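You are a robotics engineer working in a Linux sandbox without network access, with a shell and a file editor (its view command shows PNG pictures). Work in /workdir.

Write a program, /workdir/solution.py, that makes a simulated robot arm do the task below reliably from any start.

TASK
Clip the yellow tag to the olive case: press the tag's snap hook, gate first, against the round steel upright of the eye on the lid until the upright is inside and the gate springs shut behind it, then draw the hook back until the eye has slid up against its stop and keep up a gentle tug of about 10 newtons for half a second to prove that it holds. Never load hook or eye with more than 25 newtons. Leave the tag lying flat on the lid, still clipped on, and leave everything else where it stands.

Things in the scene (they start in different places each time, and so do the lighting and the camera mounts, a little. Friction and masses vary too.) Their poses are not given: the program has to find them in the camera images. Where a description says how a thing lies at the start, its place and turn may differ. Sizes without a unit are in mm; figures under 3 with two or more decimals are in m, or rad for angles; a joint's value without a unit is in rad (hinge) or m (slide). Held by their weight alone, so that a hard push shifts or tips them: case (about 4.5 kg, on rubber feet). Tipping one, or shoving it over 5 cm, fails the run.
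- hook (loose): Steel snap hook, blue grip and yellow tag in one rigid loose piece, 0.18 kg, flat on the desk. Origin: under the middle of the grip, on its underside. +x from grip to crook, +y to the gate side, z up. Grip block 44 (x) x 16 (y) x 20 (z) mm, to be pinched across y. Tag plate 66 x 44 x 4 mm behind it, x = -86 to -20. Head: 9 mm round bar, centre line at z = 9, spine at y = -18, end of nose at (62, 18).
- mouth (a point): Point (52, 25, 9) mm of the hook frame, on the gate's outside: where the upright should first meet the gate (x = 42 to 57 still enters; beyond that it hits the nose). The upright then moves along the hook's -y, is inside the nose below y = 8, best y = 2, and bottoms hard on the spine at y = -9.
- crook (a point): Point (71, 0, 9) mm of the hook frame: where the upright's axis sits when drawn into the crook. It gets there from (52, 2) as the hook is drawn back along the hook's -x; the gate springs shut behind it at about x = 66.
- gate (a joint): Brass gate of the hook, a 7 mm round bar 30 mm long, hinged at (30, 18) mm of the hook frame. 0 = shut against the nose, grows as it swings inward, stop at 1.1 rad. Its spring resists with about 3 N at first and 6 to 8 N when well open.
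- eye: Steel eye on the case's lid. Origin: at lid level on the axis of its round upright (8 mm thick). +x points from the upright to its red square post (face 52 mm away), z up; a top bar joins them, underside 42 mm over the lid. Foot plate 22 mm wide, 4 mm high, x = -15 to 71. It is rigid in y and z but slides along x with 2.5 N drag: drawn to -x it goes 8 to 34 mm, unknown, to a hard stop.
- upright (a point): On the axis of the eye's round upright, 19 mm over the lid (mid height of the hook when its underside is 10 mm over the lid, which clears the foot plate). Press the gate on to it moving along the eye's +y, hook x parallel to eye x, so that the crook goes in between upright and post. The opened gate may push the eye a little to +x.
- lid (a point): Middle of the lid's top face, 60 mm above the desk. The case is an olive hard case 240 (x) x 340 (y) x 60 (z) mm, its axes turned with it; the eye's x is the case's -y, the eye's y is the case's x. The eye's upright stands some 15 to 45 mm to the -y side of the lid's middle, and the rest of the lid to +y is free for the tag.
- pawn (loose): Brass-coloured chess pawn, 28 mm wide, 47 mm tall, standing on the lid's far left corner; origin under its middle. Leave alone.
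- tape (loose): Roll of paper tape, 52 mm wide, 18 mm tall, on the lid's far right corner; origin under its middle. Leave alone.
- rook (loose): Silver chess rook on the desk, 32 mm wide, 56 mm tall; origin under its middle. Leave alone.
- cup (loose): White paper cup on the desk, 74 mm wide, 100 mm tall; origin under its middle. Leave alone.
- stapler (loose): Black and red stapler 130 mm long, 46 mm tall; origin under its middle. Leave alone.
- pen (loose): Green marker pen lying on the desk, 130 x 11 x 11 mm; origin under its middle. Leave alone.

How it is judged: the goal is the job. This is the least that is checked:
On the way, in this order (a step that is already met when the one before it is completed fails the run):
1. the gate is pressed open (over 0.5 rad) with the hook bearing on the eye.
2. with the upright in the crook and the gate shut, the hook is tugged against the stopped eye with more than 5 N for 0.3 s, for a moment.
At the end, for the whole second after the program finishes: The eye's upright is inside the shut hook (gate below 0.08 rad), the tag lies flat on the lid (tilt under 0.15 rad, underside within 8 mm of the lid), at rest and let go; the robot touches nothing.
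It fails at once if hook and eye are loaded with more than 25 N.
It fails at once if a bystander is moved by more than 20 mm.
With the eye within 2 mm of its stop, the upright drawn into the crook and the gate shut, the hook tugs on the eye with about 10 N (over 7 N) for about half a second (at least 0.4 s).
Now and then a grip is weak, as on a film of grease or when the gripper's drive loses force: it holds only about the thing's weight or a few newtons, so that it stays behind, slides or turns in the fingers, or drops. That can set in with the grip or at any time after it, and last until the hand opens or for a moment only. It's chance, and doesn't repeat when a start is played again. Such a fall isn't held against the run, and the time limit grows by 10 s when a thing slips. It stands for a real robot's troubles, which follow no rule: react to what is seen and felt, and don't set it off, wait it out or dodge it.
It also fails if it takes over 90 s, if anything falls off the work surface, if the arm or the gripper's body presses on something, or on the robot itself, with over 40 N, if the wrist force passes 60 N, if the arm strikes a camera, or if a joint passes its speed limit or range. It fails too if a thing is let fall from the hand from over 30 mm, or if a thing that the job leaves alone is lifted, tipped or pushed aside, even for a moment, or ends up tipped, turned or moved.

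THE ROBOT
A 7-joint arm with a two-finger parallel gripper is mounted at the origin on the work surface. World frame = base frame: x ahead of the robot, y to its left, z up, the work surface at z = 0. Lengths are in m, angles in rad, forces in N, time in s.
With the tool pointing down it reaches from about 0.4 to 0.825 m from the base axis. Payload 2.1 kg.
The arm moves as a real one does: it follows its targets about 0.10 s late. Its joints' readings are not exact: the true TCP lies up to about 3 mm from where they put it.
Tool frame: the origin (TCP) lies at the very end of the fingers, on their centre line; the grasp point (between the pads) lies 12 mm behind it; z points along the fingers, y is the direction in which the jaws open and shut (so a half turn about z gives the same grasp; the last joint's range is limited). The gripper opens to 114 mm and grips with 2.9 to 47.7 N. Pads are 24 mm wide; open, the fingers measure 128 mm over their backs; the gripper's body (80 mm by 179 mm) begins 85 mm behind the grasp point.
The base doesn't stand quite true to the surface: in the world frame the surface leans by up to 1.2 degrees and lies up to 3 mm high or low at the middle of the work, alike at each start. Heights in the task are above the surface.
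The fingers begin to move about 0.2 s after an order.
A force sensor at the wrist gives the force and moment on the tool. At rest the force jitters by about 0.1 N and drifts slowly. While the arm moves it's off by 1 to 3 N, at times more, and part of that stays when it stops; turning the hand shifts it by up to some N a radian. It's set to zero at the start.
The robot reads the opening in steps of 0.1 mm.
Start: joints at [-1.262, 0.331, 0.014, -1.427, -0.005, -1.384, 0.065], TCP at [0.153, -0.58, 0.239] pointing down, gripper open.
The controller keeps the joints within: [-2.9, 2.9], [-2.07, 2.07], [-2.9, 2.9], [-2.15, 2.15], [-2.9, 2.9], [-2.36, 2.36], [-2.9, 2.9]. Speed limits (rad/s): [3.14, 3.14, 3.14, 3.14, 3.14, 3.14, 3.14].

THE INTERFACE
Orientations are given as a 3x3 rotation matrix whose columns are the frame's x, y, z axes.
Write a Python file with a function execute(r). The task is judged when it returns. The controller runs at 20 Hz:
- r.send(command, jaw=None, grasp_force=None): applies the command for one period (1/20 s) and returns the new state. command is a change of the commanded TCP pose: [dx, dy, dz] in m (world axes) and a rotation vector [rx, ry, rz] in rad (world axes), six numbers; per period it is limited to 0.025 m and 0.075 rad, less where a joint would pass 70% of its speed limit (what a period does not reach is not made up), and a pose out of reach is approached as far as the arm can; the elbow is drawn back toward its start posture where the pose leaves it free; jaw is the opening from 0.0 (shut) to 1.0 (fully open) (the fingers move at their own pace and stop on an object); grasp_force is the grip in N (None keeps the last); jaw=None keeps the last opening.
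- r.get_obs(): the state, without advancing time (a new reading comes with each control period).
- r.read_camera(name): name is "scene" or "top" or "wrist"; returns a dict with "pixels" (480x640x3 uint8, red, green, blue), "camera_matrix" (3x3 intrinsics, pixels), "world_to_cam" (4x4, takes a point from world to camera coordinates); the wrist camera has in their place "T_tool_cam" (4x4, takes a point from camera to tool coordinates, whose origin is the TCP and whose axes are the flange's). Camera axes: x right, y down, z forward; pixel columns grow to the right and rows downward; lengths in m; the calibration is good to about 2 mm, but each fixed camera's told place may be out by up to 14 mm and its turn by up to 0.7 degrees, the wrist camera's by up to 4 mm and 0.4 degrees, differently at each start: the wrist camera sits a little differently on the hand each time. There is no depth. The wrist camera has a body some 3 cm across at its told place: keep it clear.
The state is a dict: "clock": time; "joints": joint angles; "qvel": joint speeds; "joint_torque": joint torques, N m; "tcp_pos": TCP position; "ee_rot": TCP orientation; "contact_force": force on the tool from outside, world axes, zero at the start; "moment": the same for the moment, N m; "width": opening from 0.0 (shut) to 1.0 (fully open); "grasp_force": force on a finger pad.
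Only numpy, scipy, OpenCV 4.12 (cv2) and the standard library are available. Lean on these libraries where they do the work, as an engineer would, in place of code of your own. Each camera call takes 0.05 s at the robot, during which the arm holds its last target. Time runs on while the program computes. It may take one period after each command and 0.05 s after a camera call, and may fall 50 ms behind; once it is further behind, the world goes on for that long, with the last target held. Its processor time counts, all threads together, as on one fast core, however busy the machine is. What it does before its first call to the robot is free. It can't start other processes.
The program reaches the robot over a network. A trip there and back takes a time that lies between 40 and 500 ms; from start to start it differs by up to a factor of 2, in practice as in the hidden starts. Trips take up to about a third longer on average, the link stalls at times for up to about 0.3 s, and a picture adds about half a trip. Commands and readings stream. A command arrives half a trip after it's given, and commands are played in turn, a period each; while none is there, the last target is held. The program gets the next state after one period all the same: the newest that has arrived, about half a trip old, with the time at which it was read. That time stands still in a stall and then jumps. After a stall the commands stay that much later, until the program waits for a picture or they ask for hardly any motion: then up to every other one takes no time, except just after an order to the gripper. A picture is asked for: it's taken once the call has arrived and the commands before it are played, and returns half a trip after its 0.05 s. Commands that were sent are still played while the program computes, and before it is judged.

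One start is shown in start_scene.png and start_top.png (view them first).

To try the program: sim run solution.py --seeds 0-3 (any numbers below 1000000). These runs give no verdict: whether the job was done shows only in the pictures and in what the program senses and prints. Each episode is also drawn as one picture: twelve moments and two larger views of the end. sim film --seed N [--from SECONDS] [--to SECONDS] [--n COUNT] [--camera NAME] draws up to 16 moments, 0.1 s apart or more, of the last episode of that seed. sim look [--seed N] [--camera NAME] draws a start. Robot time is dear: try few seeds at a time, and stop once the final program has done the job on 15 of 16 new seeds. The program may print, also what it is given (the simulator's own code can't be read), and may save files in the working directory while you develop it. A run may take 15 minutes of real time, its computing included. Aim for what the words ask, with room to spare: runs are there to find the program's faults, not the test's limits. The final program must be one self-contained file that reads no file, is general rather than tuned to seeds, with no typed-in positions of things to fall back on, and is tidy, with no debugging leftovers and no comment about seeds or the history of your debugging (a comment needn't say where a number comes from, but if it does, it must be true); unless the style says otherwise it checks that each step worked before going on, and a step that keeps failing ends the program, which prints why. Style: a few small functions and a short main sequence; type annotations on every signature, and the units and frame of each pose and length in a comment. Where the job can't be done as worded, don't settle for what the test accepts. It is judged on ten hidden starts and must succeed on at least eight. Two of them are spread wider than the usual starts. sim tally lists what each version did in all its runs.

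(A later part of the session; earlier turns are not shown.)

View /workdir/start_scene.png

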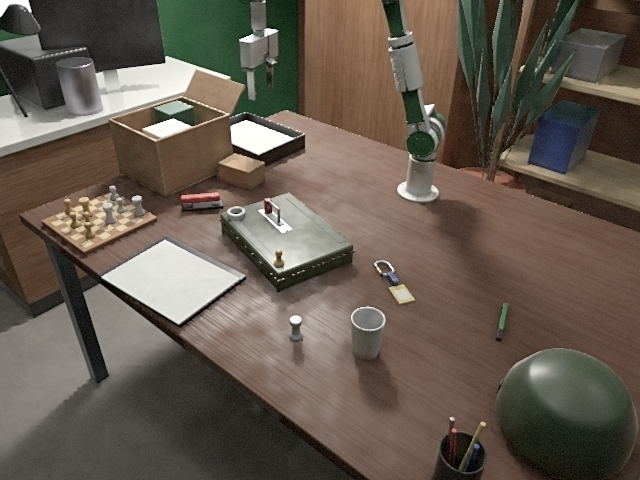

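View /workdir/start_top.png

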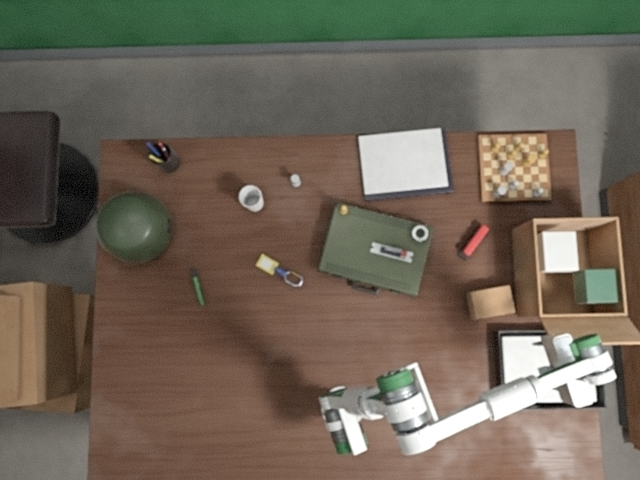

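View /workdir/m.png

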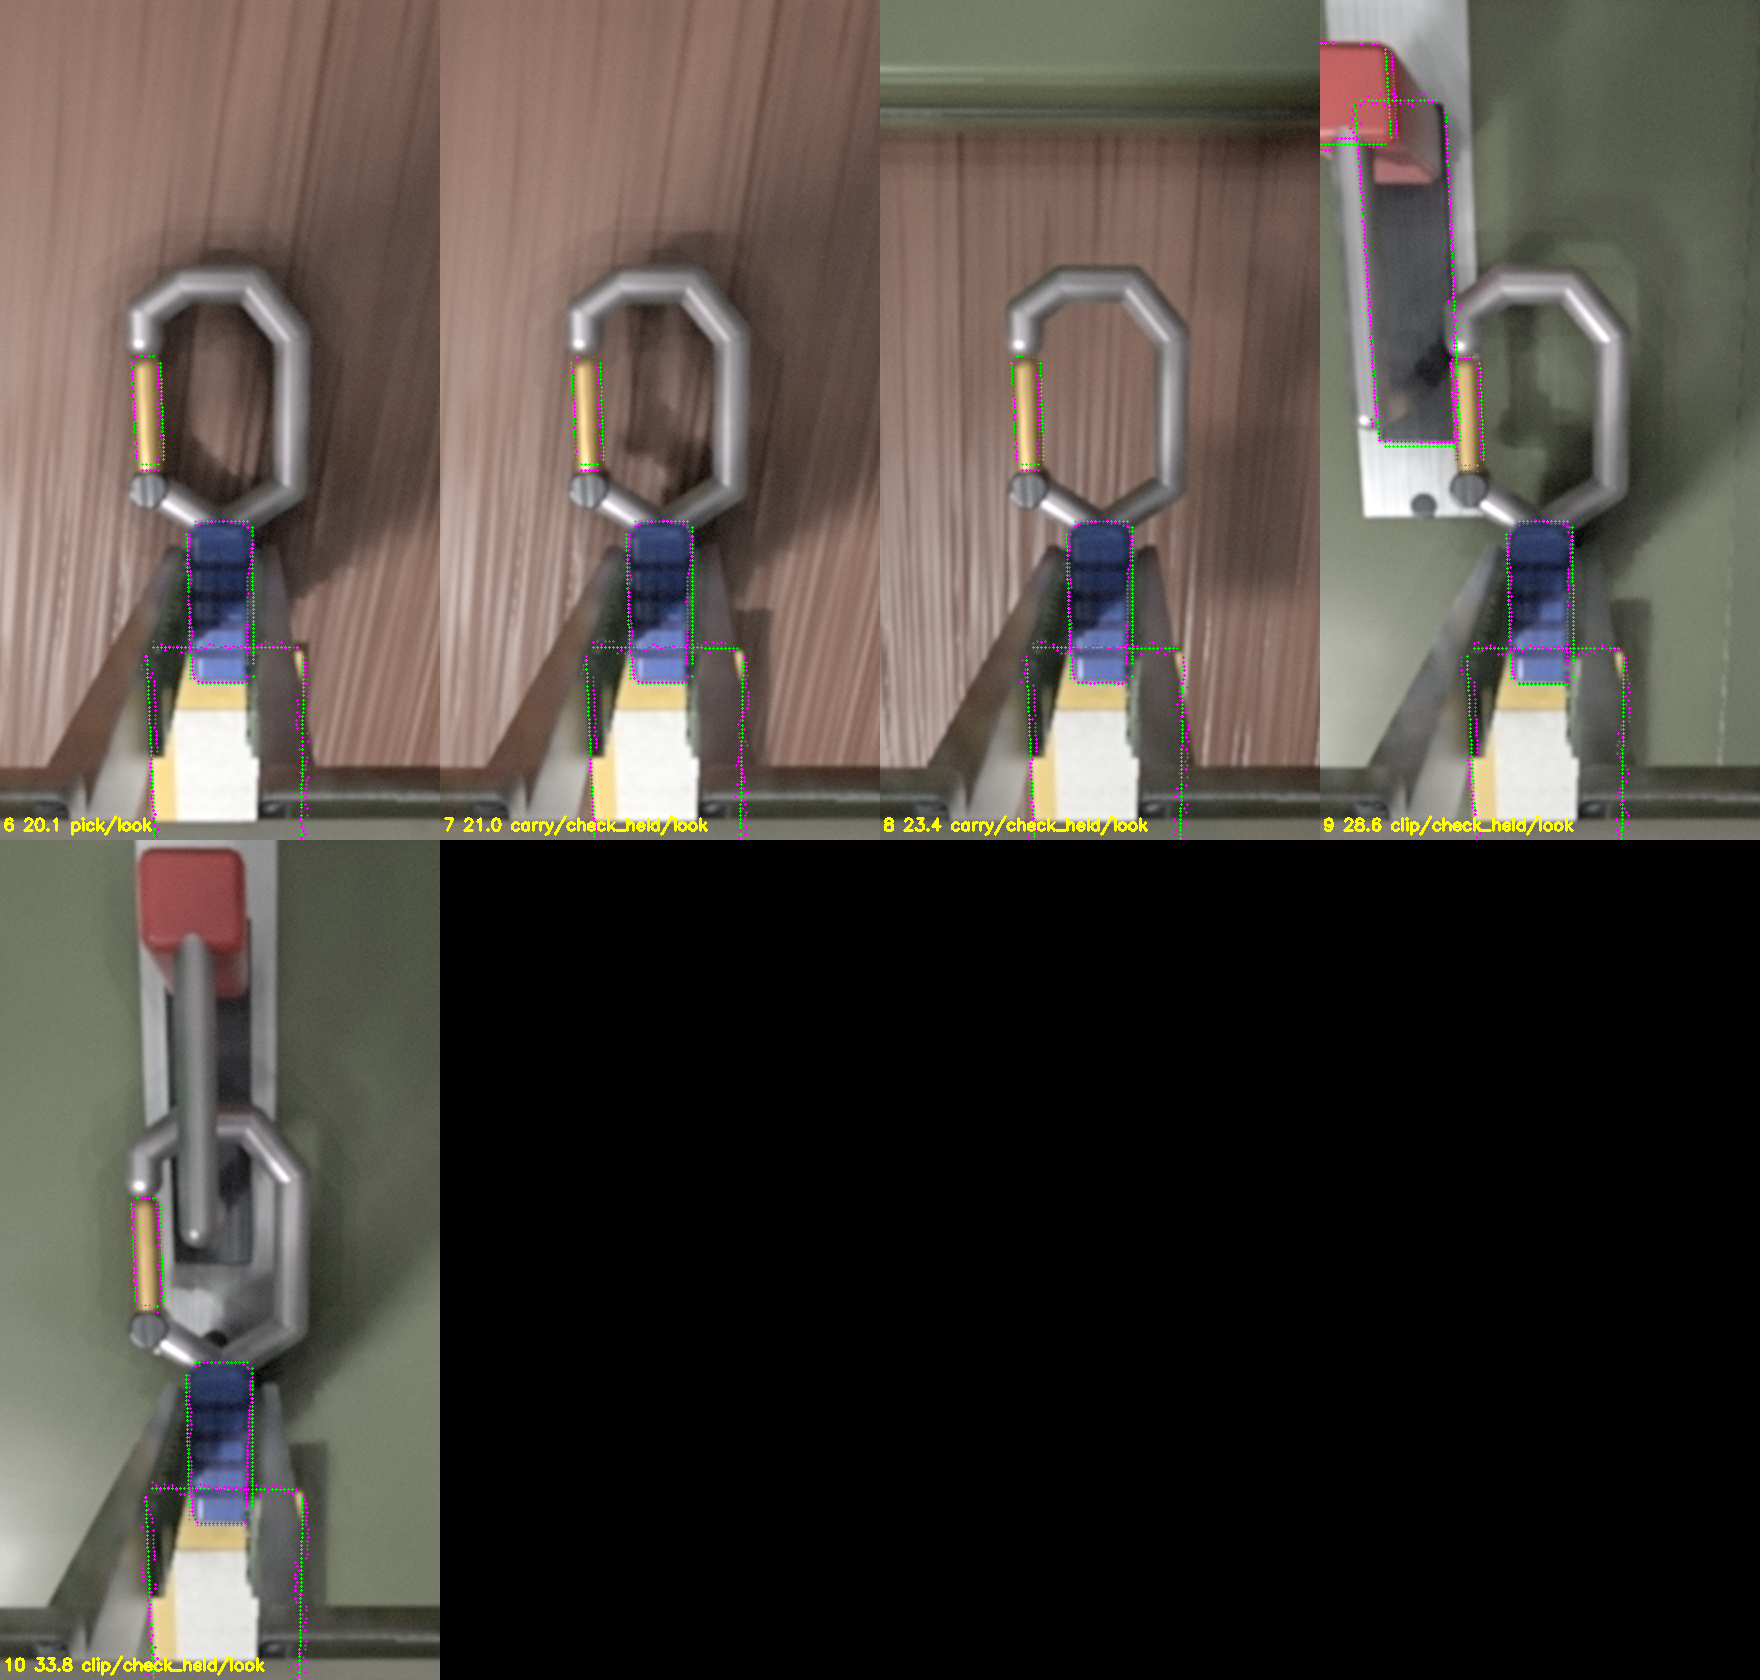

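```bash
cd /workdir; python3 - <<'E'
s=open('solution.py').read()
head=s[:s.index('# ---------------------------------------------------------------- motion')]
a=head.index('def look(');b=head.index('def project(');head=head[:a]+head[b:]
a=head.index('class Grasp(');b=head.index('TAG = Part');head=head[:a]+head[b:]
a=head.index("# Places of the eye's origin");b=head.index('# Freedoms of a fit')
head=head[:a]+'''# Places of the eye's origin in the hook frame, m; -z is the hook's height over the lid.
ABOVE = (0.050, 0.045, -0.022)
BESIDE = (0.050, 0.045, -0.010)
MOUTH = (0.050, 0.028, -0.010)
INSIDE = (0.050, 0.001, -0.010)
SLACK = (0.066, 0.000, -0.010)

LID_HEIGHT = 0.060  # m over the desk
TIP_HEIGHT = 0.0045  # m, TCP over the hook's underside
JAW_SPAN = 0.114  # m, fully open
JAW_CLEAR = 0.045  # m, opening around the grip
GRIP_FORCE, TUG_FORCE, LANDING_FORCE, MAX_FORCE = 45.0, 10.0, 4.0, 16.0  # N
MAX_TWIST = 2.72  # rad, keeps the last joint inside its range
FAST, SLOW, CREEP = 0.30, 0.04, 0.011  # mean speeds, m/s
ADMITTANCE = 0.0015  # m/s for each N that a push lacks
PERIOD = 0.05  # s
ATTEMPTS = 5

'''+head[b:]
head=head.replace("""        for along in np.arange(3, length - 2, 2):
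            points.append(corners[a] + (corners[b] - corners[a]) * along / length)
""","""        for share in np.linspace(0.1, 0.9, int(np.clip(length / 2.5, 1, 60))):
            points.append(corners[a] + (corners[b] - corners[a]) * share)
""")
tail='''def track_eye(view: View, eye: Pose) -> Pose:
    """Eye in world after it may have slid along its rail from the given pose (in world)."""
    slid = max((eye @ pose((x, 0, 0)) for x in np.arange(-0.06, 0.06, 0.002)),
               key=lambda trial: sum(share_seen(view, part, trial) for part in EYE))
    return fit([view], EYE, slid, SLIDING)


def encloses(hook: Pose, eye: Pose) -> bool:
    """Whether the eye's upright stands within the hook's head; both poses in world."""
    x, y, _ = (inv(hook) @ eye)[:3, 3]  # m, hook frame
    return 0.028 < x < 0.077 and abs(y) < 0.014


# ---------------------------------------------------------------- the arm

class Arm:
    """The robot, with its commanded pose and what it holds. Every period is guarded."""

    def __init__(self, r: Robot) -> None:
        self.r = r
        self.target = self.tool()  # commanded tool pose in world
        self.zero = np.zeros(3)  # force reading when nothing is touched, world axes
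        self.held = np.eye(4)  # hook in tool, as last grasped
        self.width: Optional[float] = None  # opening (m) that a good grasp must keep

    def tool(self) -> Pose:
        """Tool in world, as last read."""
        state = self.r.get_obs()
        return pose(state["tcp_pos"], Rotation.from_matrix(state["ee_rot"]).as_rotvec())

    def step(self, shift: Sequence[float] = (0, 0, 0), turn: Sequence[float] = (0, 0, 0),
             max_force: float = MAX_FORCE) -> State:
        """Command a shift (m) and a turn (rad), world axes; hold still while the link stalls."""
        self.target = pose(self.target[:3, 3] + shift, turn) @ pose(-self.target[:3, 3]) @ self.target
        clock = self.r.get_obs()["clock"]
        state = self.r.send(np.r_[shift, turn])
        while state["clock"] == clock:
            state = self.r.send(np.zeros(6))
        if self.width and abs(state["width"] * JAW_SPAN - self.width) > 0.001:
            raise Mishap("the hook turned in the fingers or dropped out")
        if norm(state["contact_force"] - self.zero) > max_force:
            raise Mishap("something blocked the hand")
        return state

    def move(self, goal: Pose, speed: float = FAST, max_force: float = MAX_FORCE) -> None:
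        """Lead the tool straight to a goal (in world), turning the way the last joint allows."""
        start = self.target
        shift = goal[:3, 3] - start[:3, 3]  # m, world
        swing = np.array([0, 0, bearing(goal) - twist(goal) - bearing(start) + twist(start)])
        lean = Rotation.from_matrix((pose((0, 0, 0), -swing) @ goal @ inv(start))[:3, :3]).as_rotvec()
        duration = max(norm(shift) / speed, 2.4 * np.sqrt(norm(shift)), norm(swing + lean) / 0.9)
        path = (1 - np.cos(np.linspace(0, np.pi, int(duration / PERIOD) + 3))) / 2
        for done, share in zip(path, np.diff(path)):
            turn = swing + Rotation.from_rotvec(swing * done).apply(lean)
            self.step(shift * share, turn * share, max_force)

    def rise(self, height: float, speed: float = FAST) -> None:
        """Move `height` m along the world's z."""
        self.move(pose((0, 0, height)) @ self.target, speed)

    def push(self, direction: Array, force: float, duration: float, travel: float) -> None:
        """Advance along a direction (world), at most `travel` m, until a force has been kept up."""
        start, since = self.target[:3, 3], np.inf
        state = self.step()
        for _ in range(round(12 / PERIOD)):
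            lack = force + (state["contact_force"] - self.zero) @ direction
            if lack < 1.0:
                since = min(since, state["clock"])
            elif lack > 2.0:
                since = np.inf
            if state["clock"] - since >= duration:
                return
            if norm(state["tcp_pos"] - start) > travel:
                break
            state = self.step(direction * lack * ADMITTANCE * PERIOD)
        raise Mishap(f"a force of {force:.0f} N did not build up")

    def rest(self) -> Array:
        """Wait until the tool stands still; returns the force reading (world axes)."""
        states = [self.step() for _ in range(6)]
        while len(states) < 30 and norm(states[-1]["tcp_pos"] - states[-3]["tcp_pos"]) > 0.0004:
            states.append(self.step())
        return np.mean([state["contact_force"] for state in states[-3:]], axis=0)

    def tare(self) -> None:
        """In free air: zero the force, and write off any motion that the arm did not make."""
        self.zero = self.rest()
        miss = inv(self.target) @ self.tool()  # tool in its target
        if norm(miss[:3, 3]) > 0.003 or abs(heading(miss)) > 0.02:
            self.target = self.tool()

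    def jaw(self, opening: float, wait: bool = True) -> float:
        """Order an opening (m); returns the one read (m), once the fingers rest if `wait`."""
        widths = [self.r.send(np.zeros(6), jaw=opening / JAW_SPAN, grasp_force=GRIP_FORCE)["width"]]
        while wait and len(widths) < 60 and (len(widths) < 14 or np.ptp(widths[-4:]) > 0.0015):
            widths.append(self.step(max_force=np.inf)["width"])
        return widths[-1] * JAW_SPAN

    def look(self, name: str = "wrist") -> View:
        """Come to rest and take a picture."""
        self.rest()
        shot, tool = self.r.read_camera(name), self.tool()
        to_camera = inv(tool @ shot["T_tool_cam"]) if name == "wrist" else shot["world_to_cam"]
        lab = cv2.cvtColor(np.float32(shot["pixels"]) / 255, cv2.COLOR_RGB2Lab)
        return View(lab, shot["camera_matrix"] @ to_camera[:3], tool)


# ---------------------------------------------------------------- the job

def spot(arm: Arm, parts: Sequence[Part], height: float) -> Pose:
    """Rough pose in world, from the top camera, of a thing lying `height` m over the desk."""
    return search(arm.look("top"), parts, (*MID_REACH, height), 0.6, 0.004)[1]


def inspect(arm: Arm, thing: Pose) -> list[View]:
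    """Two close wrist views, side by side, of a thing at a rough pose (in world)."""
    arm.jaw(JAW_SPAN, wait=False)
    over = tool_at(level(thing), (0, 0, 0.12))  # tool in world
    views = []
    for side in (-0.045, 0.025):  # m along the tool's y
        arm.move(over @ pose((-0.02, side, 0)))
        views.append(arm.look())
    return views


def find_eye(arm: Arm) -> Pose:
    """Eye in world."""
    rough = spot(arm, EYE + (RAIL, LID), LID_HEIGHT)
    arm.tare()
    arm.rise(0.06)
    arm.move(tool_at(rough, (0.0, 0.03, 0.20)))
    views = inspect(arm, rough)
    eye = fit(views, EYE, search(views[-1], EYE + (RAIL,), rough[:3, 3], 0.08, 0.002)[1], LEVEL)
    if min(share_seen(views[-1], part, eye) for part in EYE) < 0.4:
        raise Mishap("the eye is not to be seen")
    return eye


def find_hook(arm: Arm, rough: Pose) -> tuple[Pose, View]:
    """Hook in world and a view of it; looks around a rough pose (in world), then everywhere."""
    for _ in range(2):
        views = inspect(arm, rough)
        matches = [search(views[-1], HOOK, (*rough[:2, 3], height), 0.14, 0.002)
                   for height in (0, LID_HEIGHT / 2, LID_HEIGHT)]
        hook = fit(views, HOOK, max(matches, key=lambda match: match[0])[1], FREE)
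        if min(share_seen(view, part, hook) for view in views for part in (TAG, GRIP)) > 0.4:
            return (hook if tilt(hook) > 0.1 else fit(views, HOOK, level(hook), LEVEL)), views[-1]
        rough = spot(arm, HOOK, LID_HEIGHT / 2)
    raise Mishap("the hook is not to be seen lying grip up")


def check_grasp(arm: Arm) -> View:
    """Take a picture and make sure that the hook still sits in the hand as it was grasped."""
    view = arm.look()
    hook = view.tool @ arm.held  # in world
    slip = inv(hook) @ fit([view], HOOK, hook, PLANAR)  # hook as seen in hook as grasped
    if norm(slip[:3, 3]) > 0.0015 or abs(heading(slip)) > 0.04 or share_seen(view, GRIP, hook) < 0.2:
        raise Mishap("the hook slipped in the fingers")
    return view


def pick_up(arm: Arm, hook: Pose) -> None:
    """Pinch the grip of the hook (in world), see how it has settled, and lift it just clear."""
    arm.jaw(JAW_CLEAR, wait=False)
    arm.move(tool_at(hook, (0, 0, 0.09)))
    arm.move(tool_at(hook, (0, 0, 0.03)))
    arm.tare()
    arm.move(tool_at(hook, (0, 0, TIP_HEIGHT)), SLOW)
    width = arm.jaw(0.0)
    if not 0.013 < width < 0.018:
        raise Mishap("the fingers did not close on the grip")
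    view = arm.look()
    arm.held, arm.width = inv(view.tool) @ fit([view], HOOK, hook, PLANAR), width
    arm.rise(0.010, SLOW)
    check_grasp(arm)


def bring(arm: Arm, eye: Pose, place: Sequence[float], speed: float) -> None:
    """Move the held hook, parallel to the eye (in world), until that is at a place (m, hook frame)."""
    arm.move(eye @ inv(arm.held @ pose(place)), speed)


def carry(arm: Arm, eye: Pose) -> None:
    """Bring the hook beside the eye (in world), over the lid's free end and clear of the pawn."""
    x, y, z = (inv(eye) @ arm.target @ arm.held)[:3, 3]  # hook in eye, m
    if z < 0 or np.hypot(x, y) > 0.12:
        arm.rise(max(-ABOVE[2] - z, 0))
        bring(arm, eye, (min(-x, 0.32), max(-y, ABOVE[1]), ABOVE[2]), FAST)
        check_grasp(arm)
        bring(arm, eye, ABOVE, FAST / 2)
    bring(arm, eye, BESIDE, SLOW)


def clip(arm: Arm, eye: Pose) -> Pose:
    """Press the gate on to the upright of the eye (in world); returns the eye's new pose."""
    arm.tare()
    eye = track_eye(check_grasp(arm), eye)
    bring(arm, eye, MOUTH, SLOW)
    bring(arm, eye, INSIDE, CREEP)
    view = check_grasp(arm)
    eye = track_eye(view, eye)
    if not encloses(view.tool @ arm.held, eye):
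        raise Mishap("the upright did not get past the gate")
    return eye


def tug(arm: Arm, eye: Pose) -> None:
    """Draw the hook back until the eye (in world) stops, keep up the tug, then give slack."""
    bring(arm, eye, SLACK, 2 * CREEP)
    arm.push(-eye[:3, 0], TUG_FORCE, 0.5, 0.075)
    arm.move(pose(0.005 * eye[:3, 0]) @ arm.tool(), SLOW)
    view = check_grasp(arm)
    hook, eye = view.tool @ arm.held, track_eye(view, eye)  # in world
    if not encloses(hook, eye) or share_seen(view, GATE, hook) < 0.5:
        raise Mishap("the gate is not shut behind the upright")
    bring(arm, eye, SLACK, CREEP)


def put_down(arm: Arm, eye: Pose) -> None:
    """Land whatever is still held on the lid (level with the eye, in world) or desk, and let go."""
    arm.width = None
    if norm(arm.r.get_obs()["contact_force"] - arm.zero) > 2 * LANDING_FORCE:
        arm.move(arm.tool(), SLOW, np.inf)
    try:
        arm.rest()
        if 0.003 < arm.r.get_obs()["width"] * JAW_SPAN < JAW_CLEAR - 0.005:
            x, y, z = (inv(eye) @ arm.target)[:3, 3]  # TCP in eye, m
            gap = z if abs(x) < 0.22 and abs(y) < 0.14 else z + LID_HEIGHT
            arm.rise(min(TIP_HEIGHT + 0.002 - gap, 0), SLOW)
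            arm.push(np.array([0, 0, -1.0]), LANDING_FORCE, 0.1, LID_HEIGHT)
    except Mishap as why:
        print(f"While landing the hook: {why}.")
        arm.move(arm.tool(), SLOW, np.inf)
    arm.jaw(JAW_CLEAR)
    arm.rise(0.08)


def attempt(arm: Arm, hook: Pose, eye: Pose) -> bool:
    """One grasp's worth of the job, from the poses (in world); True if the tug was made."""
    try:
        pick_up(arm, hook)
        if not encloses(hook, eye):
            carry(arm, eye)
            if arm.held[0, 0] < 0:
                print("The camera faces away from the hook's head: grasping anew on the lid.")
                return False
            eye = clip(arm, eye)
        tug(arm, eye)
        return True
    except Mishap as why:
        print(f"Letting go to try again: {why}.")
        return False


def execute(r: Robot) -> None:
    arm = Arm(r)
    try:
        eye = find_eye(arm)  # in world, as is the hook
        hook, _ = find_hook(arm, spot(arm, HOOK, 0.0))
        for _ in range(ATTEMPTS):
            tugged = attempt(arm, hook, eye)
            put_down(arm, eye)
            rough = level(arm.target @ arm.held)
            rough[2, 3] = LID_HEIGHT / 2
            hook, view = find_hook(arm, rough)
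            if norm(hook[:3, 3] - eye[:3, 3]) < 0.12:
                eye = track_eye(view, eye)
            if tugged and encloses(hook, eye) and tilt(hook) < 0.1 and share_seen(view, GATE, hook) > 0.5:
                print("Done: the tag is clipped on, tested and lying on the lid.")
                return
        raise Mishap(f"the tag is not clipped on and tested after {ATTEMPTS} grasps")
    except Mishap as why:
        print(f"Giving up: {why}.")
'''
head=head.replace("LID_HEIGHT = 0.060","MID_REACH = (0.55, 0.0)  # m, world x and y: middle of the arm's working area\nLID_HEIGHT = 0.060")
head=head.replace("PLANAR, LEVEL, FREE = (0, 1, 5)","SLIDING, PLANAR, LEVEL, FREE = (0, 1), (0, 1, 5)")
open('solution.py','w').write(head+tail)
E
./run.sh 3; python3 an.py "fits(3);sheet(3,9);trace(3,['clip','tug','put_down'],2)"
```

View /workdir/m.png

```text
seed 3: ran (40.63 s, 1.65 s of it while the program computed)
  peaks (forces smoothed over 0.04 s; joint_speed as a share of its limit): {'wrist_N': 10.43, 'joint_speed': 0.34}
  printed:
    Done: the tag is clipped on, tested and lying on the lid.
seed 3 drawn, picture: /workdir/pics/film_4_3.png
1 run
 2   7.6 find_eye                     [ 510.3 -131.3   63.     0.     0.   -87.2] d [-0.7  1.   3.   0.   0.  -2.2] [0.91, 0.95]
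 5  13.0 find_hook                    [523.2 246.6   1.    1.5   0.6 -80.7] d [ 2.3 -0.1  1.   1.5  0.6 -0.7] [0.9, 1.0, 1.0]
 5  13.0 find_hook                    [523.  246.5   1.2   0.    0.  -80.9] d [ 0.1 -0.2  0.2  0.   0.  -0.1] [0.91, 1.0, 1.0]
 6  16.9 attempt/pick_up              [523.  246.1   1.2   0.    0.  -81.1] d [ 0.4 -0.1  0.   0.   0.  -0.2] [0.15, 0.93, 0.9]
 7  18.0 attempt/pick_up/check_grasp  [523.7 246.4  11.4   0.1   0.  -81. ] d [ 0.  -0.   0.  -0.   0.   0.1] [0.15, 0.92, 0.88]
 8  20.3 attempt/carry/check_grasp    [450.3 186.4  85.1   0.1   0.  -87.1] d [ 0.  -0.   0.  -0.   0.   0.1] [0.13, 0.84, 0.88]
 9  23.5 attempt/clip/check_grasp     [462.9 -83.5  72.4  -0.1  -0.  -87.2] d [-0.1  0.2 -0.   0.   0.  -0. ] [0.13, 0.94, 0.92]
 9  23.5 attempt/clip/track_eye       [ 509.3 -131.1   63.     0.     0.   -87.2] d [-0.2 -1.   0.   0.   0.  -0. ] [0.58, 0.67]
10  27.7 attempt/clip/check_grasp     [506.1 -81.2  72.6  -0.   -0.  -87.3] d [-0.1  0.3  0.   0.   0.  -0.1] [0.12, 0.93, 0.9]
10  27.7 attempt/clip/track_eye       [ 509.9 -138.    63.     0.     0.   -87.2] d [ 0.9  0.3  0.   0.   0.  -0. ] [0.77, 0.7]
11  33.1 attempt/tug/check_grasp      [505.4 -50.3  72.7   0.1  -0.2 -87.1] d [ 0.   0.1  0.  -0.   0.   0. ] [0.12, 0.88, 0.9]
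11  33.1 attempt/tug/track_eye        [ 508.9 -121.6   63.     0.     0.   -87.2] d [-0.5 -0.2  0.   0.   0.  -0. ] [0.77, 0.59]
13  39.0 find_hook                    [506.5 -55.5  63.8   1.    0.2 -86.8] d [ 1.9  0.8  3.8  1.   0.2 -1.8] [0.9, 1.0, 1.0]
13  39.0 find_hook                    [506.3 -55.6  64.    0.    0.  -86.8] d [ 0.1 -0.2  0.2  0.   0.  -0.1] [0.9, 1.0, 1.0]
13  39.0 track_eye                    [ 510.  -119.9   63.     0.     0.   -87.2] d [ 0.6  0.2  0.   0.   0.  -0. ] [0.72, 0.8]
22.57 c [0. 0. 0.] p [-49.5 -43.4  19.4] F [ 0.   0.2 -1.7] w 15.8 g 45 attempt/clip/tare/rest/step
22.67 c [0. 0. 0.] p [-50.  -44.8  15.6] F [ 0.1  0.1 -2.1] w 15.8 g 45 attempt/clip/tare/rest/step
22.77 c [0. 0. 0.] p [-50.2 -45.1  14.5] F [-0.   0.3 -2.4] w 15.8 g 45 attempt/clip/tare/rest/step
22.87 c [0. 0. 0.] p [-50.3 -45.4  14.1] F [-0.1  0.1 -2.6] w 15.8 g 45 attempt/clip/tare/rest/step
22.97 c [0. 0. 0.] p [-50.2 -45.7  13.8] F [ 0.2  0.4 -2.2] w 15.8 g 45 attempt/clip/tare/rest/step
23.07 c [0. 0. 0.] p [-50.2 -45.9  13.5] F [-0.1  0.4 -2.3] w 15.8 g 45 attempt/clip/check_grasp/look/rest/step
23.17 c [0. 0. 0.] p [-50.1 -46.   13.3] F [-0.1  0.4 -2.4] w 15.8 g 45 attempt/clip/check_grasp/look/rest/step
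23.27 c [0. 0. 0.] p [-50.1 -46.2  13.1] F [-0.   0.3 -2.2] w 15.8 g 45 attempt/clip/check_grasp/look/rest/step
23.68 c [-0.   0.4 -0. ] p [-50.1 -46.   13.9] F [-0.1  0.2 -2.2] w 15.8 g 45 attempt/clip/bring/move/step
23.77 c [-0.   3.3 -0. ] p [-50.1 -46.   14. ] F [ 0.   0.2 -2.2] w 15.8 g 45 attempt/clip/bring/move/step
23.88 c [-0.1  8.  -0. ] p [-50.2 -45.8  13.9] F [-0.   0.1 -2.2] w 15.8 g 45 attempt/clip/bring/move/step
23.98 c [-0.2 12.7 -0. ] p [-50.6 -45.6  14. ] F [ 0.2 -0.1 -2.2] w 15.8 g 45 attempt/clip/bring/move/step
24.07 c [-0.2 15.6 -0. ] p [-50.5 -40.5  14.2] F [-0.3  0.3 -2.8] w 15.8 g 45 attempt/clip/bring/move/step
24.18 c [-0.2 16.  -0. ] p [-50.  -32.5  14.4] F [ 0.2  1.3 -2.2] w 15.8 g 45 attempt/clip/bring/move/step
24.27 c [-0.2 16.2 -0. ] p [-50.3 -30.3  14.2] F [-0.2  0.  -2.5] w 15.8 g 45 attempt/clip/bring/move/step
24.38 c [-0.2 16.6 -0. ] p [-50.5 -29.8  14. ] F [-0.   0.1 -2.3] w 15.8 g 45 attempt/clip/bring/move/step
24.48 c [-0.2 17.2 -0. ] p [-50.4 -29.7  14. ] F [-0.  -0.  -2.4] w 15.8 g 45 attempt/clip/bring/move/step
24.57 c [-0.2 18.  -0. ] p [-50.3 -29.3  14. ] F [-0.1 -0.3 -2.3] w 15.8 g 45 attempt/clip/bring/move/step
24.68 c [-0.2 19.  -0. ] p [-50.3 -28.6  14. ] F [ 0.2  0.4 -2.5] w 15.8 g 45 attempt/clip/bring/move/step
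24.77 c [-0.2 20.1 -0. ] p [-50.3 -27.9  14. ] F [ 0.2  0.2 -2.1] w 15.8 g 45 attempt/clip/bring/move/step
24.88 c [-0.2 21.4 -0. ] p [-50.3 -26.9  14. ] F [-0.2  0.1 -2.3] w 15.8 g 45 attempt/clip/bring/move/step
24.98 c [-0.2 22.8 -0. ] p [-50.4 -26.6  14. ] F [-0.1  0.1 -2.3] w 15.8 g 45 attempt/clip/bring/move/step
25.07 c [-0.2 24.2 -0. ] p [-50.7 -26.7  14. ] F [-0.  -0.5 -2.3] w 15.8 g 45 attempt/clip/bring/move/step
25.18 c [-0.2 25.8 -0. ] p [-50.6 -26.3  13.6] F [-0.4 -2.5 -2.1] w 15.8 g 45 attempt/clip/bring/move/step
25.27 c [-0.2 27.4 -0. ] p [-50.5 -25.7  13.1] F [-0.5 -3.6 -1.9] w 15.8 g 45 attempt/clip/bring/move/step
25.38 c [-0.2 29.1 -0. ] p [-50.7 -23.5  13.1] F [-0.6 -4.  -2.2] w 15.8 g 45 attempt/clip/bring/move/step
25.48 c [-0.2 30.7 -0. ] p [-50.6 -21.4  13.1] F [-0.5 -4.7 -2.2] w 15.8 g 45 attempt/clip/bring/move/step
25.57 c [-0.2 32.4 -0. ] p [-50.5 -19.5  13.1] F [-0.7 -5.7 -2.5] w 15.8 g 45 attempt/clip/bring/move/step
25.68 c [-0.2 34.  -0. ] p [-50.8 -17.7  13.1] F [-1.  -5.5 -2. ] w 15.8 g 45 attempt/clip/bring/move/step
25.77 c [-0.2 35.5 -0. ] p [-51.3 -16.   13. ] F [-1.8 -5.8 -2. ] w 15.8 g 45 attempt/clip/bring/move/step
25.87 c [-0.2 37.  -0. ] p [-51.7 -14.5  12.9] F [-1.5 -5.8 -2.3] w 15.8 g 45 attempt/clip/bring/move/step
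25.98 c [-0.2 38.3 -0. ] p [-52.3 -12.7  12.8] F [-1.9 -5.6 -2.8] w 15.8 g 45 attempt/clip/bring/move/step
26.07 c [-0.2 39.5 -0. ] p [-53.6 -10.8  12.9] F [-2.1 -5.7 -2.7] w 15.8 g 45 attempt/clip/bring/move/step
26.18 c [-0.2 40.5 -0. ] p [-54.2  -8.9  13. ] F [-2.8 -4.7 -2.4] w 15.8 g 45 attempt/clip/bring/move/step
26.27 c [-0.2 41.4 -0. ] p [-54.3  -7.5  13. ] F [-2.9 -4.8 -2.4] w 15.8 g 45 attempt/clip/bring/move/step
26.38 c [-0.2 42.1 -0. ] p [-54.4  -6.2  13.1] F [-2.4 -4.3 -2.4] w 15.8 g 45 attempt/clip/bring/move/step
26.47 c [-0.2 42.6 -0. ] p [-54.5  -5.1  13.2] F [-2.9 -4.2 -2.3] w 15.8 g 45 attempt/clip/bring/move/step
26.57 c [-0.2 42.9 -0. ] p [-53.9  -0.7  14. ] F [ 0.5 -0.6 -2.2] w 15.8 g 45 attempt/clip/bring/move/step
26.68 c [-0.2 43.  -0. ] p [-49.3   1.9  15.6] F [-0.   0.1 -2.2] w 15.8 g 45 attempt/clip/bring/move/step
26.77 c [-0.2 43.  -0. ] p [-48.9  -0.7  15.3] F [ 0.1  0.3 -2.6] w 15.8 g 45 attempt/clip/check_grasp/look/rest/step
26.88 c [-0.2 43.  -0. ] p [-49.3  -1.2  15.2] F [-0.1  0.1 -2.5] w 15.8 g 45 attempt/clip/check_grasp/look/rest/step
26.98 c [-0.2 43.  -0. ] p [-49.4  -0.2  15.2] F [ 0.2  0.1 -2.2] w 15.8 g 45 attempt/clip/check_grasp/look/rest/step
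27.07 c [-0.2 43.  -0. ] p [-49.4   0.6  14.9] F [ 0.4  0.2 -2.2] w 15.8 g 45 attempt/clip/check_grasp/look/rest/step
27.18 c [-0.2 43.  -0. ] p [-49.9  -1.2  14.1] F [ 0.3  0.3 -2.5] w 15.8 g 45 attempt/clip/check_grasp/look/rest/step
27.27 c [-0.2 43.  -0. ] p [-50.1  -1.8  13.7] F [-0.  -0.2 -2.2] w 15.8 g 45 attempt/clip/check_grasp/look/rest/step
27.37 c [-0.2 43.  -0. ] p [-50.2  -2.4  13.3] F [ 0.3  0.3 -2.1] w 15.8 g 45 attempt/clip/check_grasp/look/rest/step
27.48 c [-0.2 43.  -0. ] p [-50.3  -2.7  13.1] F [-0.   0.  -2.4] w 15.8 g 45 attempt/clip/check_grasp/look/rest/step
27.89 c [-0.4 43.  -0. ] p [-50.3  -2.9  14. ] F [ 0.1  0.1 -2.5] w 15.8 g 45 attempt/tug/bring/move/step
27.98 c [-2.1 43.3 -0. ] p [-50.3  -2.9  14. ] F [ 0.2  0.2 -2.6] w 15.8 g 45 attempt/tug/bring/move/step
28.09 c [-4.8 43.6 -0. ] p [-50.6  -2.9  14.1] F [ 0.3  0.1 -2.4] w 15.8 g 45 attempt/tug/bring/move/step
28.19 c [-7.4 44.  -0. ] p [-51.6  -2.8  14.1] F [ 0.5  0.3 -2.4] w 15.8 g 45 attempt/tug/bring/move/step
28.29 c [-9.1 44.3 -0. ] p [-53.8  -2.6  14.1] F [ 0.3  0.2 -2.2] w 15.8 g 45 attempt/tug/bring/move/step
28.38 c [-9.3 44.3 -0. ] p [-56.5  -2.2  14.1] F [ 0.1  0.2 -2.3] w 15.8 g 45 attempt/tug/push/step
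28.49 c [-10.8  44.3  -0. ] p [-58.8  -1.9  14.1] F [-0.1  0.3 -2.5] w 15.8 g 45 attempt/tug/push/step
28.59 c [-12.3  44.3  -0. ] p [-59.9  -1.7  14.1] F [-0.   0.1 -2.4] w 15.8 g 45 attempt/tug/push/step
28.69 c [-13.8  44.3  -0. ] p [-60.6  -1.9  14.1] F [ 0.   0.  -2.2] w 15.8 g 45 attempt/tug/push/step
28.79 c [-15.3  44.3  -0. ] p [-62.1  -1.9  14.1] F [ 0.2  0.1 -2.2] w 15.8 g 45 attempt/tug/push/step
28.89 c [-16.8  44.3  -0. ] p [-63.8  -1.8  14.1] F [-0.1  0.3 -2.4] w 15.8 g 45 attempt/tug/push/step
28.98 c [-18.2  44.3  -0. ] p [-64.1  -1.8  14.1] F [ 1.7  0.2 -2.7] w 15.8 g 45 attempt/tug/push/step
29.09 c [-19.5  44.3  -0. ] p [-64.1  -2.   14.3] F [ 1.9  0.2 -2.4] w 15.8 g 45 attempt/tug/push/step
29.19 c [-20.7  44.3  -0. ] p [-64.5  -2.1  14.4] F [ 2.3  0.2 -2.7] w 15.8 g 45 attempt/tug/push/step
29.29 c [-21.8  44.3  -0. ] p [-64.5  -2.3  14.6] F [ 2.9  0.2 -2.6] w 15.8 g 45 attempt/tug/push/step
29.39 c [-22.8  44.3  -0. ] p [-66.7  -2.3  14.6] F [ 3.  -0.2 -1.3] w 15.8 g 45 attempt/tug/push/step
29.49 c [-23.9  44.3  -0. ] p [-69.5  -2.   14.4] F [ 2.7  0.1 -1.7] w 15.8 g 45 attempt/tug/push/step
29.59 c [-25.   44.3  -0. ] p [-71.7  -2.   14.2] F [ 2.9  0.1 -1.8] w 15.8 g 45 attempt/tug/push/step
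29.68 c [-26.1  44.3  -0. ] p [-73.2  -2.   14.1] F [ 2.7  0.1 -1.9] w 15.8 g 45 attempt/tug/push/step
29.79 c [-27.2  44.3  -0. ] p [-74.8  -2.   14. ] F [ 2.7 -0.3 -2.2] w 15.8 g 45 attempt/tug/push/step
29.89 c [-28.3  44.3  -0. ] p [-75.9  -2.   14. ] F [ 3.1 -0.1 -1.8] w 15.8 g 45 attempt/tug/push/step
29.99 c [-29.4  44.3  -0. ] p [-77.  -2.  14.] F [ 2.9 -0.3 -1.6] w 15.8 g 45 attempt/tug/push/step
30.09 c [-30.5  44.3  -0. ] p [-78.3  -2.   14. ] F [ 3.  -0.2 -1.7] w 15.8 g 45 attempt/tug/push/step
30.19 c [-31.5  44.3  -0. ] p [-79.4  -2.   14. ] F [ 3.  -0.  -1.8] w 15.8 g 45 attempt/tug/push/step
30.29 c [-32.6  44.3  -0. ] p [-80.4  -2.1  14. ] F [ 3.  -0.6 -2.4] w 15.8 g 45 attempt/tug/push/step
30.39 c [-33.7  44.3  -0. ] p [-81.4  -2.1  14. ] F [ 3.  -0.2 -2.3] w 15.8 g 45 attempt/tug/push/step
30.49 c [-34.7  44.3  -0. ] p [-81.6  -2.   14. ] F [ 4.1 -0.3 -2.5] w 15.8 g 45 attempt/tug/push/step
30.59 c [-35.5  44.3  -0. ] p [-81.7  -2.   14. ] F [ 5.4 -0.5 -2.8] w 15.8 g 45 attempt/tug/push/step
30.69 c [-36.2  44.3  -0. ] p [-81.7  -1.9  14. ] F [ 6.  -0.3 -3.1] w 15.8 g 45 attempt/tug/push/step
30.79 c [-36.8  44.3  -0. ] p [-81.8  -1.8  13.9] F [ 6.5 -0.2 -3.2] w 15.8 g 45 attempt/tug/push/step
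30.89 c [-37.3  44.3  -0. ] p [-81.8  -1.8  14. ] F [ 7.1  0.2 -3.4] w 15.8 g 45 attempt/tug/push/step
30.99 c [-37.7  44.3  -0. ] p [-81.8  -1.8  14. ] F [ 7.5 -0.1 -3.6] w 15.8 g 45 attempt/tug/push/step
31.09 c [-38.1  44.3  -0. ] p [-81.8  -1.8  14.1] F [ 8.   0.1 -3.7] w 15.8 g 45 attempt/tug/push/step
31.19 c [-38.4  44.3  -0. ] p [-81.8  -1.8  14.1] F [ 8.1 -0.  -4. ] w 15.8 g 45 attempt/tug/push/step
31.29 c [-38.7  44.3  -0. ] p [-81.9  -1.8  14.1] F [ 8.5  0.2 -3.8] w 15.8 g 45 attempt/tug/push/step
31.39 c [-38.9  44.3  -0. ] p [-81.9  -1.8  14.2] F [ 8.7 -0.1 -3.9] w 15.8 g 45 attempt/tug/push/step
31.49 c [-39.1  44.3  -0. ] p [-81.9  -1.7  14.2] F [ 8.8  0.2 -4. ] w 15.8 g 45 attempt/tug/push/step
31.59 c [-39.3  44.3  -0. ] p [-81.9  -1.8  14.2] F [ 9.   0.5 -3.9] w 15.8 g 45 attempt/tug/push/step
31.69 c [-39.4  44.3  -0. ] p [-81.9  -1.8  14.2] F [ 9.1  0.2 -3.7] w 15.8 g 45 attempt/tug/push/step
31.79 c [-39.6  44.3  -0. ] p [-81.9  -1.9  14.2] F [ 9.2  0.1 -4.1] w 15.8 g 45 attempt/tug/push/step
31.89 c [-39.7  44.3  -0. ] p [-81.9  -1.9  14.2] F [ 9.5  0.4 -4.2] w 15.8 g 45 attempt/tug/push/step
31.99 c [-39.8  44.3  -0. ] p [-81.9  -1.9  14.1] F [ 9.7  0.3 -4.1] w 15.8 g 45 attempt/tug/push/step
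32.09 c [-39.8  44.3  -0. ] p [-81.9  -1.9  14.1] F [10.   0.2 -4.2] w 15.8 g 45 attempt/tug/push/step
32.19 c [-39.3  44.3  -0. ] p [-81.9  -2.   14.1] F [ 9.6  0.2 -3.8] w 15.8 g 45 attempt/tug/move/step
32.29 c [-35.8  44.2  -0. ] p [-81.9  -2.   14.1] F [ 9.6 -0.  -4.2] w 15.8 g 45 attempt/tug/move/step
32.39 c [-30.8  44.   -0. ] p [-81.9  -2.   14.1] F [ 9.8  0.1 -4.3] w 15.8 g 45 attempt/tug/move/step
32.49 c [-27.2  43.9  -0. ] p [-81.9  -1.8  14.2] F [ 8.4  0.5 -3.4] w 15.8 g 45 attempt/tug/move/step
32.59 c [-26.8  43.9  -0. ] p [-81.6  -1.9  14.1] F [ 4.8 -0.4 -2.2] w 15.8 g 45 attempt/tug/check_grasp/look/rest/step
32.69 c [-26.8  43.9  -0. ] p [-81.4  -1.9  14. ] F [ 1.8  0.2 -2.1] w 15.8 g 45 attempt/tug/check_grasp/look/rest/step
32.79 c [-26.8  43.9  -0. ] p [-81.4  -2.1  14. ] F [ 1.9 -0.3 -2.1] w 15.8 g 45 attempt/tug/check_grasp/look/rest/step
33.23 c [-26.5  43.9  -0. ] p [-80.9  -1.6  13.9] F [ 0.1  0.1 -2.1] w 15.8 g 45 attempt/tug/bring/move/step
33.33 c [-25.8  44.1  -0. ] p [-79.6  -1.4  14. ] F [ 0.4  0.2 -2.2] w 15.8 g 45 attempt/tug/bring/move/step
33.43 c [-25.8  44.1  -0. ] p [-78.4  -1.1  14.1] F [-0.   0.3 -2.4] w 15.8 g 45 put_down/rest/step
33.53 c [-25.8  44.1  -0. ] p [-76.8  -1.3  14.1] F [ 0.2  0.2 -2. ] w 15.8 g 45 put_down/rest/step
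33.63 c [-25.8  44.1  -0. ] p [-75.6  -1.7  14. ] F [-0.4 -0.1 -2.4] w 15.8 g 45 put_down/rest/step
33.73 c [-25.8  44.1  -0.5] p [-75.5  -1.8  14. ] F [-0.3  0.  -2.2] w 15.8 g 45 put_down/rise/move/step
33.83 c [-25.8  44.1  -3.8] p [-75.5  -1.9  14. ] F [-0.2  0.2 -2.3] w 15.8 g 45 put_down/rise/move/step
33.93 c [-25.8  44.1  -7.1] p [-75.5  -1.8  13.5] F [-0.3 -0.2 -2.2] w 15.8 g 45 put_down/rise/move/step
34.03 c [-25.8  44.1  -7.7] p [-75.1  -0.1  11.6] F [ 0.3  0.2 -1.8] w 15.8 g 45 put_down/push/step
34.13 c [-25.8  44.1  -8.2] p [-75.1   0.    8.6] F [ 0.2 -0.  -2.6] w 15.8 g 45 put_down/push/step
34.23 c [-25.8  44.1  -8.9] p [-75.3  -0.7   7.2] F [-0.   0.3 -2. ] w 15.8 g 45 put_down/push/step
34.33 c [-25.8  44.1  -9.4] p [-75.6  -1.    6.3] F [-0.1  0.5 -2.1] w 15.8 g 45 put_down/push/step
34.43 c [-25.8  44.1 -10. ] p [-75.7  -1.4   5.5] F [ 0.1 -0.1 -2.1] w 15.8 g 45 put_down/push/step
34.53 c [-25.8  44.1 -10.6] p [-75.8  -1.6   4.8] F [-0.3  0.6 -2.4] w 15.8 g 45 put_down/push/step
34.63 c [-25.8  44.1 -11.2] p [-75.8  -1.7   4.1] F [ 0.   0.1 -2.3] w 15.8 g 45 put_down/push/step
34.73 c [-25.8  44.1 -11.8] p [-75.9  -1.7   3.5] F [ 0.3  0.3 -2.1] w 15.8 g 45 put_down/push/step
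34.83 c [-25.8  44.1 -12.4] p [-75.8  -1.6   3.3] F [ 0.1 -0.2 -0.1] w 15.8 g 45 put_down/push/step
34.93 c [-25.8  44.1 -12.5] p [-75.7  -1.5   3.2] F [ 0.  -0.1  2.6] w 15.8 g 45 put_down/push/step
35.03 c [-25.8  44.1 -12.5] p [-75.8  -1.6   3.2] F [-0.  -0.2  4.2] w 15.8 g 45 put_down/jaw
35.12 c [-25.8  44.1 -12.5] p [-75.8  -1.6   3.1] F [ 0.1 -0.5  6.1] w 15.8 g 45 put_down/jaw/step
35.23 c [-25.8  44.1 -12.5] p [-75.8  -1.6   3.1] F [-0.1 -0.2  6.3] w 15.8 g 45 put_down/jaw/step
35.33 c [-25.8  44.1 -12.5] p [-75.8  -1.6   2.4] F [-0.2  0.2 -0.5] w 18.0 g 0 put_down/jaw/step
35.43 c [-25.8  44.1 -12.5] p [-75.8  -1.2   1.2] F [ 0.   0.  -0.3] w 29.4 g 0 put_down/jaw/step
35.53 c [-25.8  44.1 -12.5] p [-75.8  -1.4   1. ] F [-0.2 -0.2 -0.1] w 41.6 g 0 put_down/jaw/step
35.63 c [-25.8  44.1 -12.5] p [-75.8  -1.5   1. ] F [ 0.2  0.2 -0. ] w 44.6 g 0 put_down/jaw/step
35.73 c [-25.8  44.1 -12.5] p [-75.9  -1.8   1. ] F [-0.1  0.5 -0.1] w 44.9 g 0 put_down/jaw/step
35.83 c [-25.8  44.1 -12.5] p [-75.9  -2.    1. ] F [0.2 0.5 0. ] w 44.9 g 0 put_down/jaw/step
35.93 c [-25.8  44.1  -9. ] p [-75.9  -2.2   1. ] F [ 0.1  0.2 -0.1] w 44.9 g 0 put_down/rise/move/step
36.03 c [-25.8  44.1   0.8] p [-76.   -2.6   1. ] F [ 0.   0.3 -0.1] w 44.9 g 0 put_down/rise/move/step
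36.13 c [-25.8  44.1  15.2] p [-76.2  -5.2   2.7] F [-0.   0.1 -1. ] w 44.9 g 0 put_down/rise/move/step
36.23 c [-25.8  44.1  31.7] p [-76.1  -4.8  12.8] F [-0.1  0.1 -0.7] w 44.9 g 0 put_down/rise/move/step
36.33 c [-25.8  44.1  47.5] p [-75.8  -2.7  28.1] F [-0.4  0.1 -0.4] w 44.9 g 0 put_down/rise/move/step
36.43 c [-25.8  44.1  59.9] p [-75.6  -2.4  44.6] F [ 0.3 -0.5 -0.5] w 44.9 g 0 put_down/rise/move/step
36.53 c [-25.8  44.1  66.6] p [-75.4  -2.2  60.2] F [ 0.3  0.4 -0.3] w 44.9 g 0 put_down/rise/move/step
```

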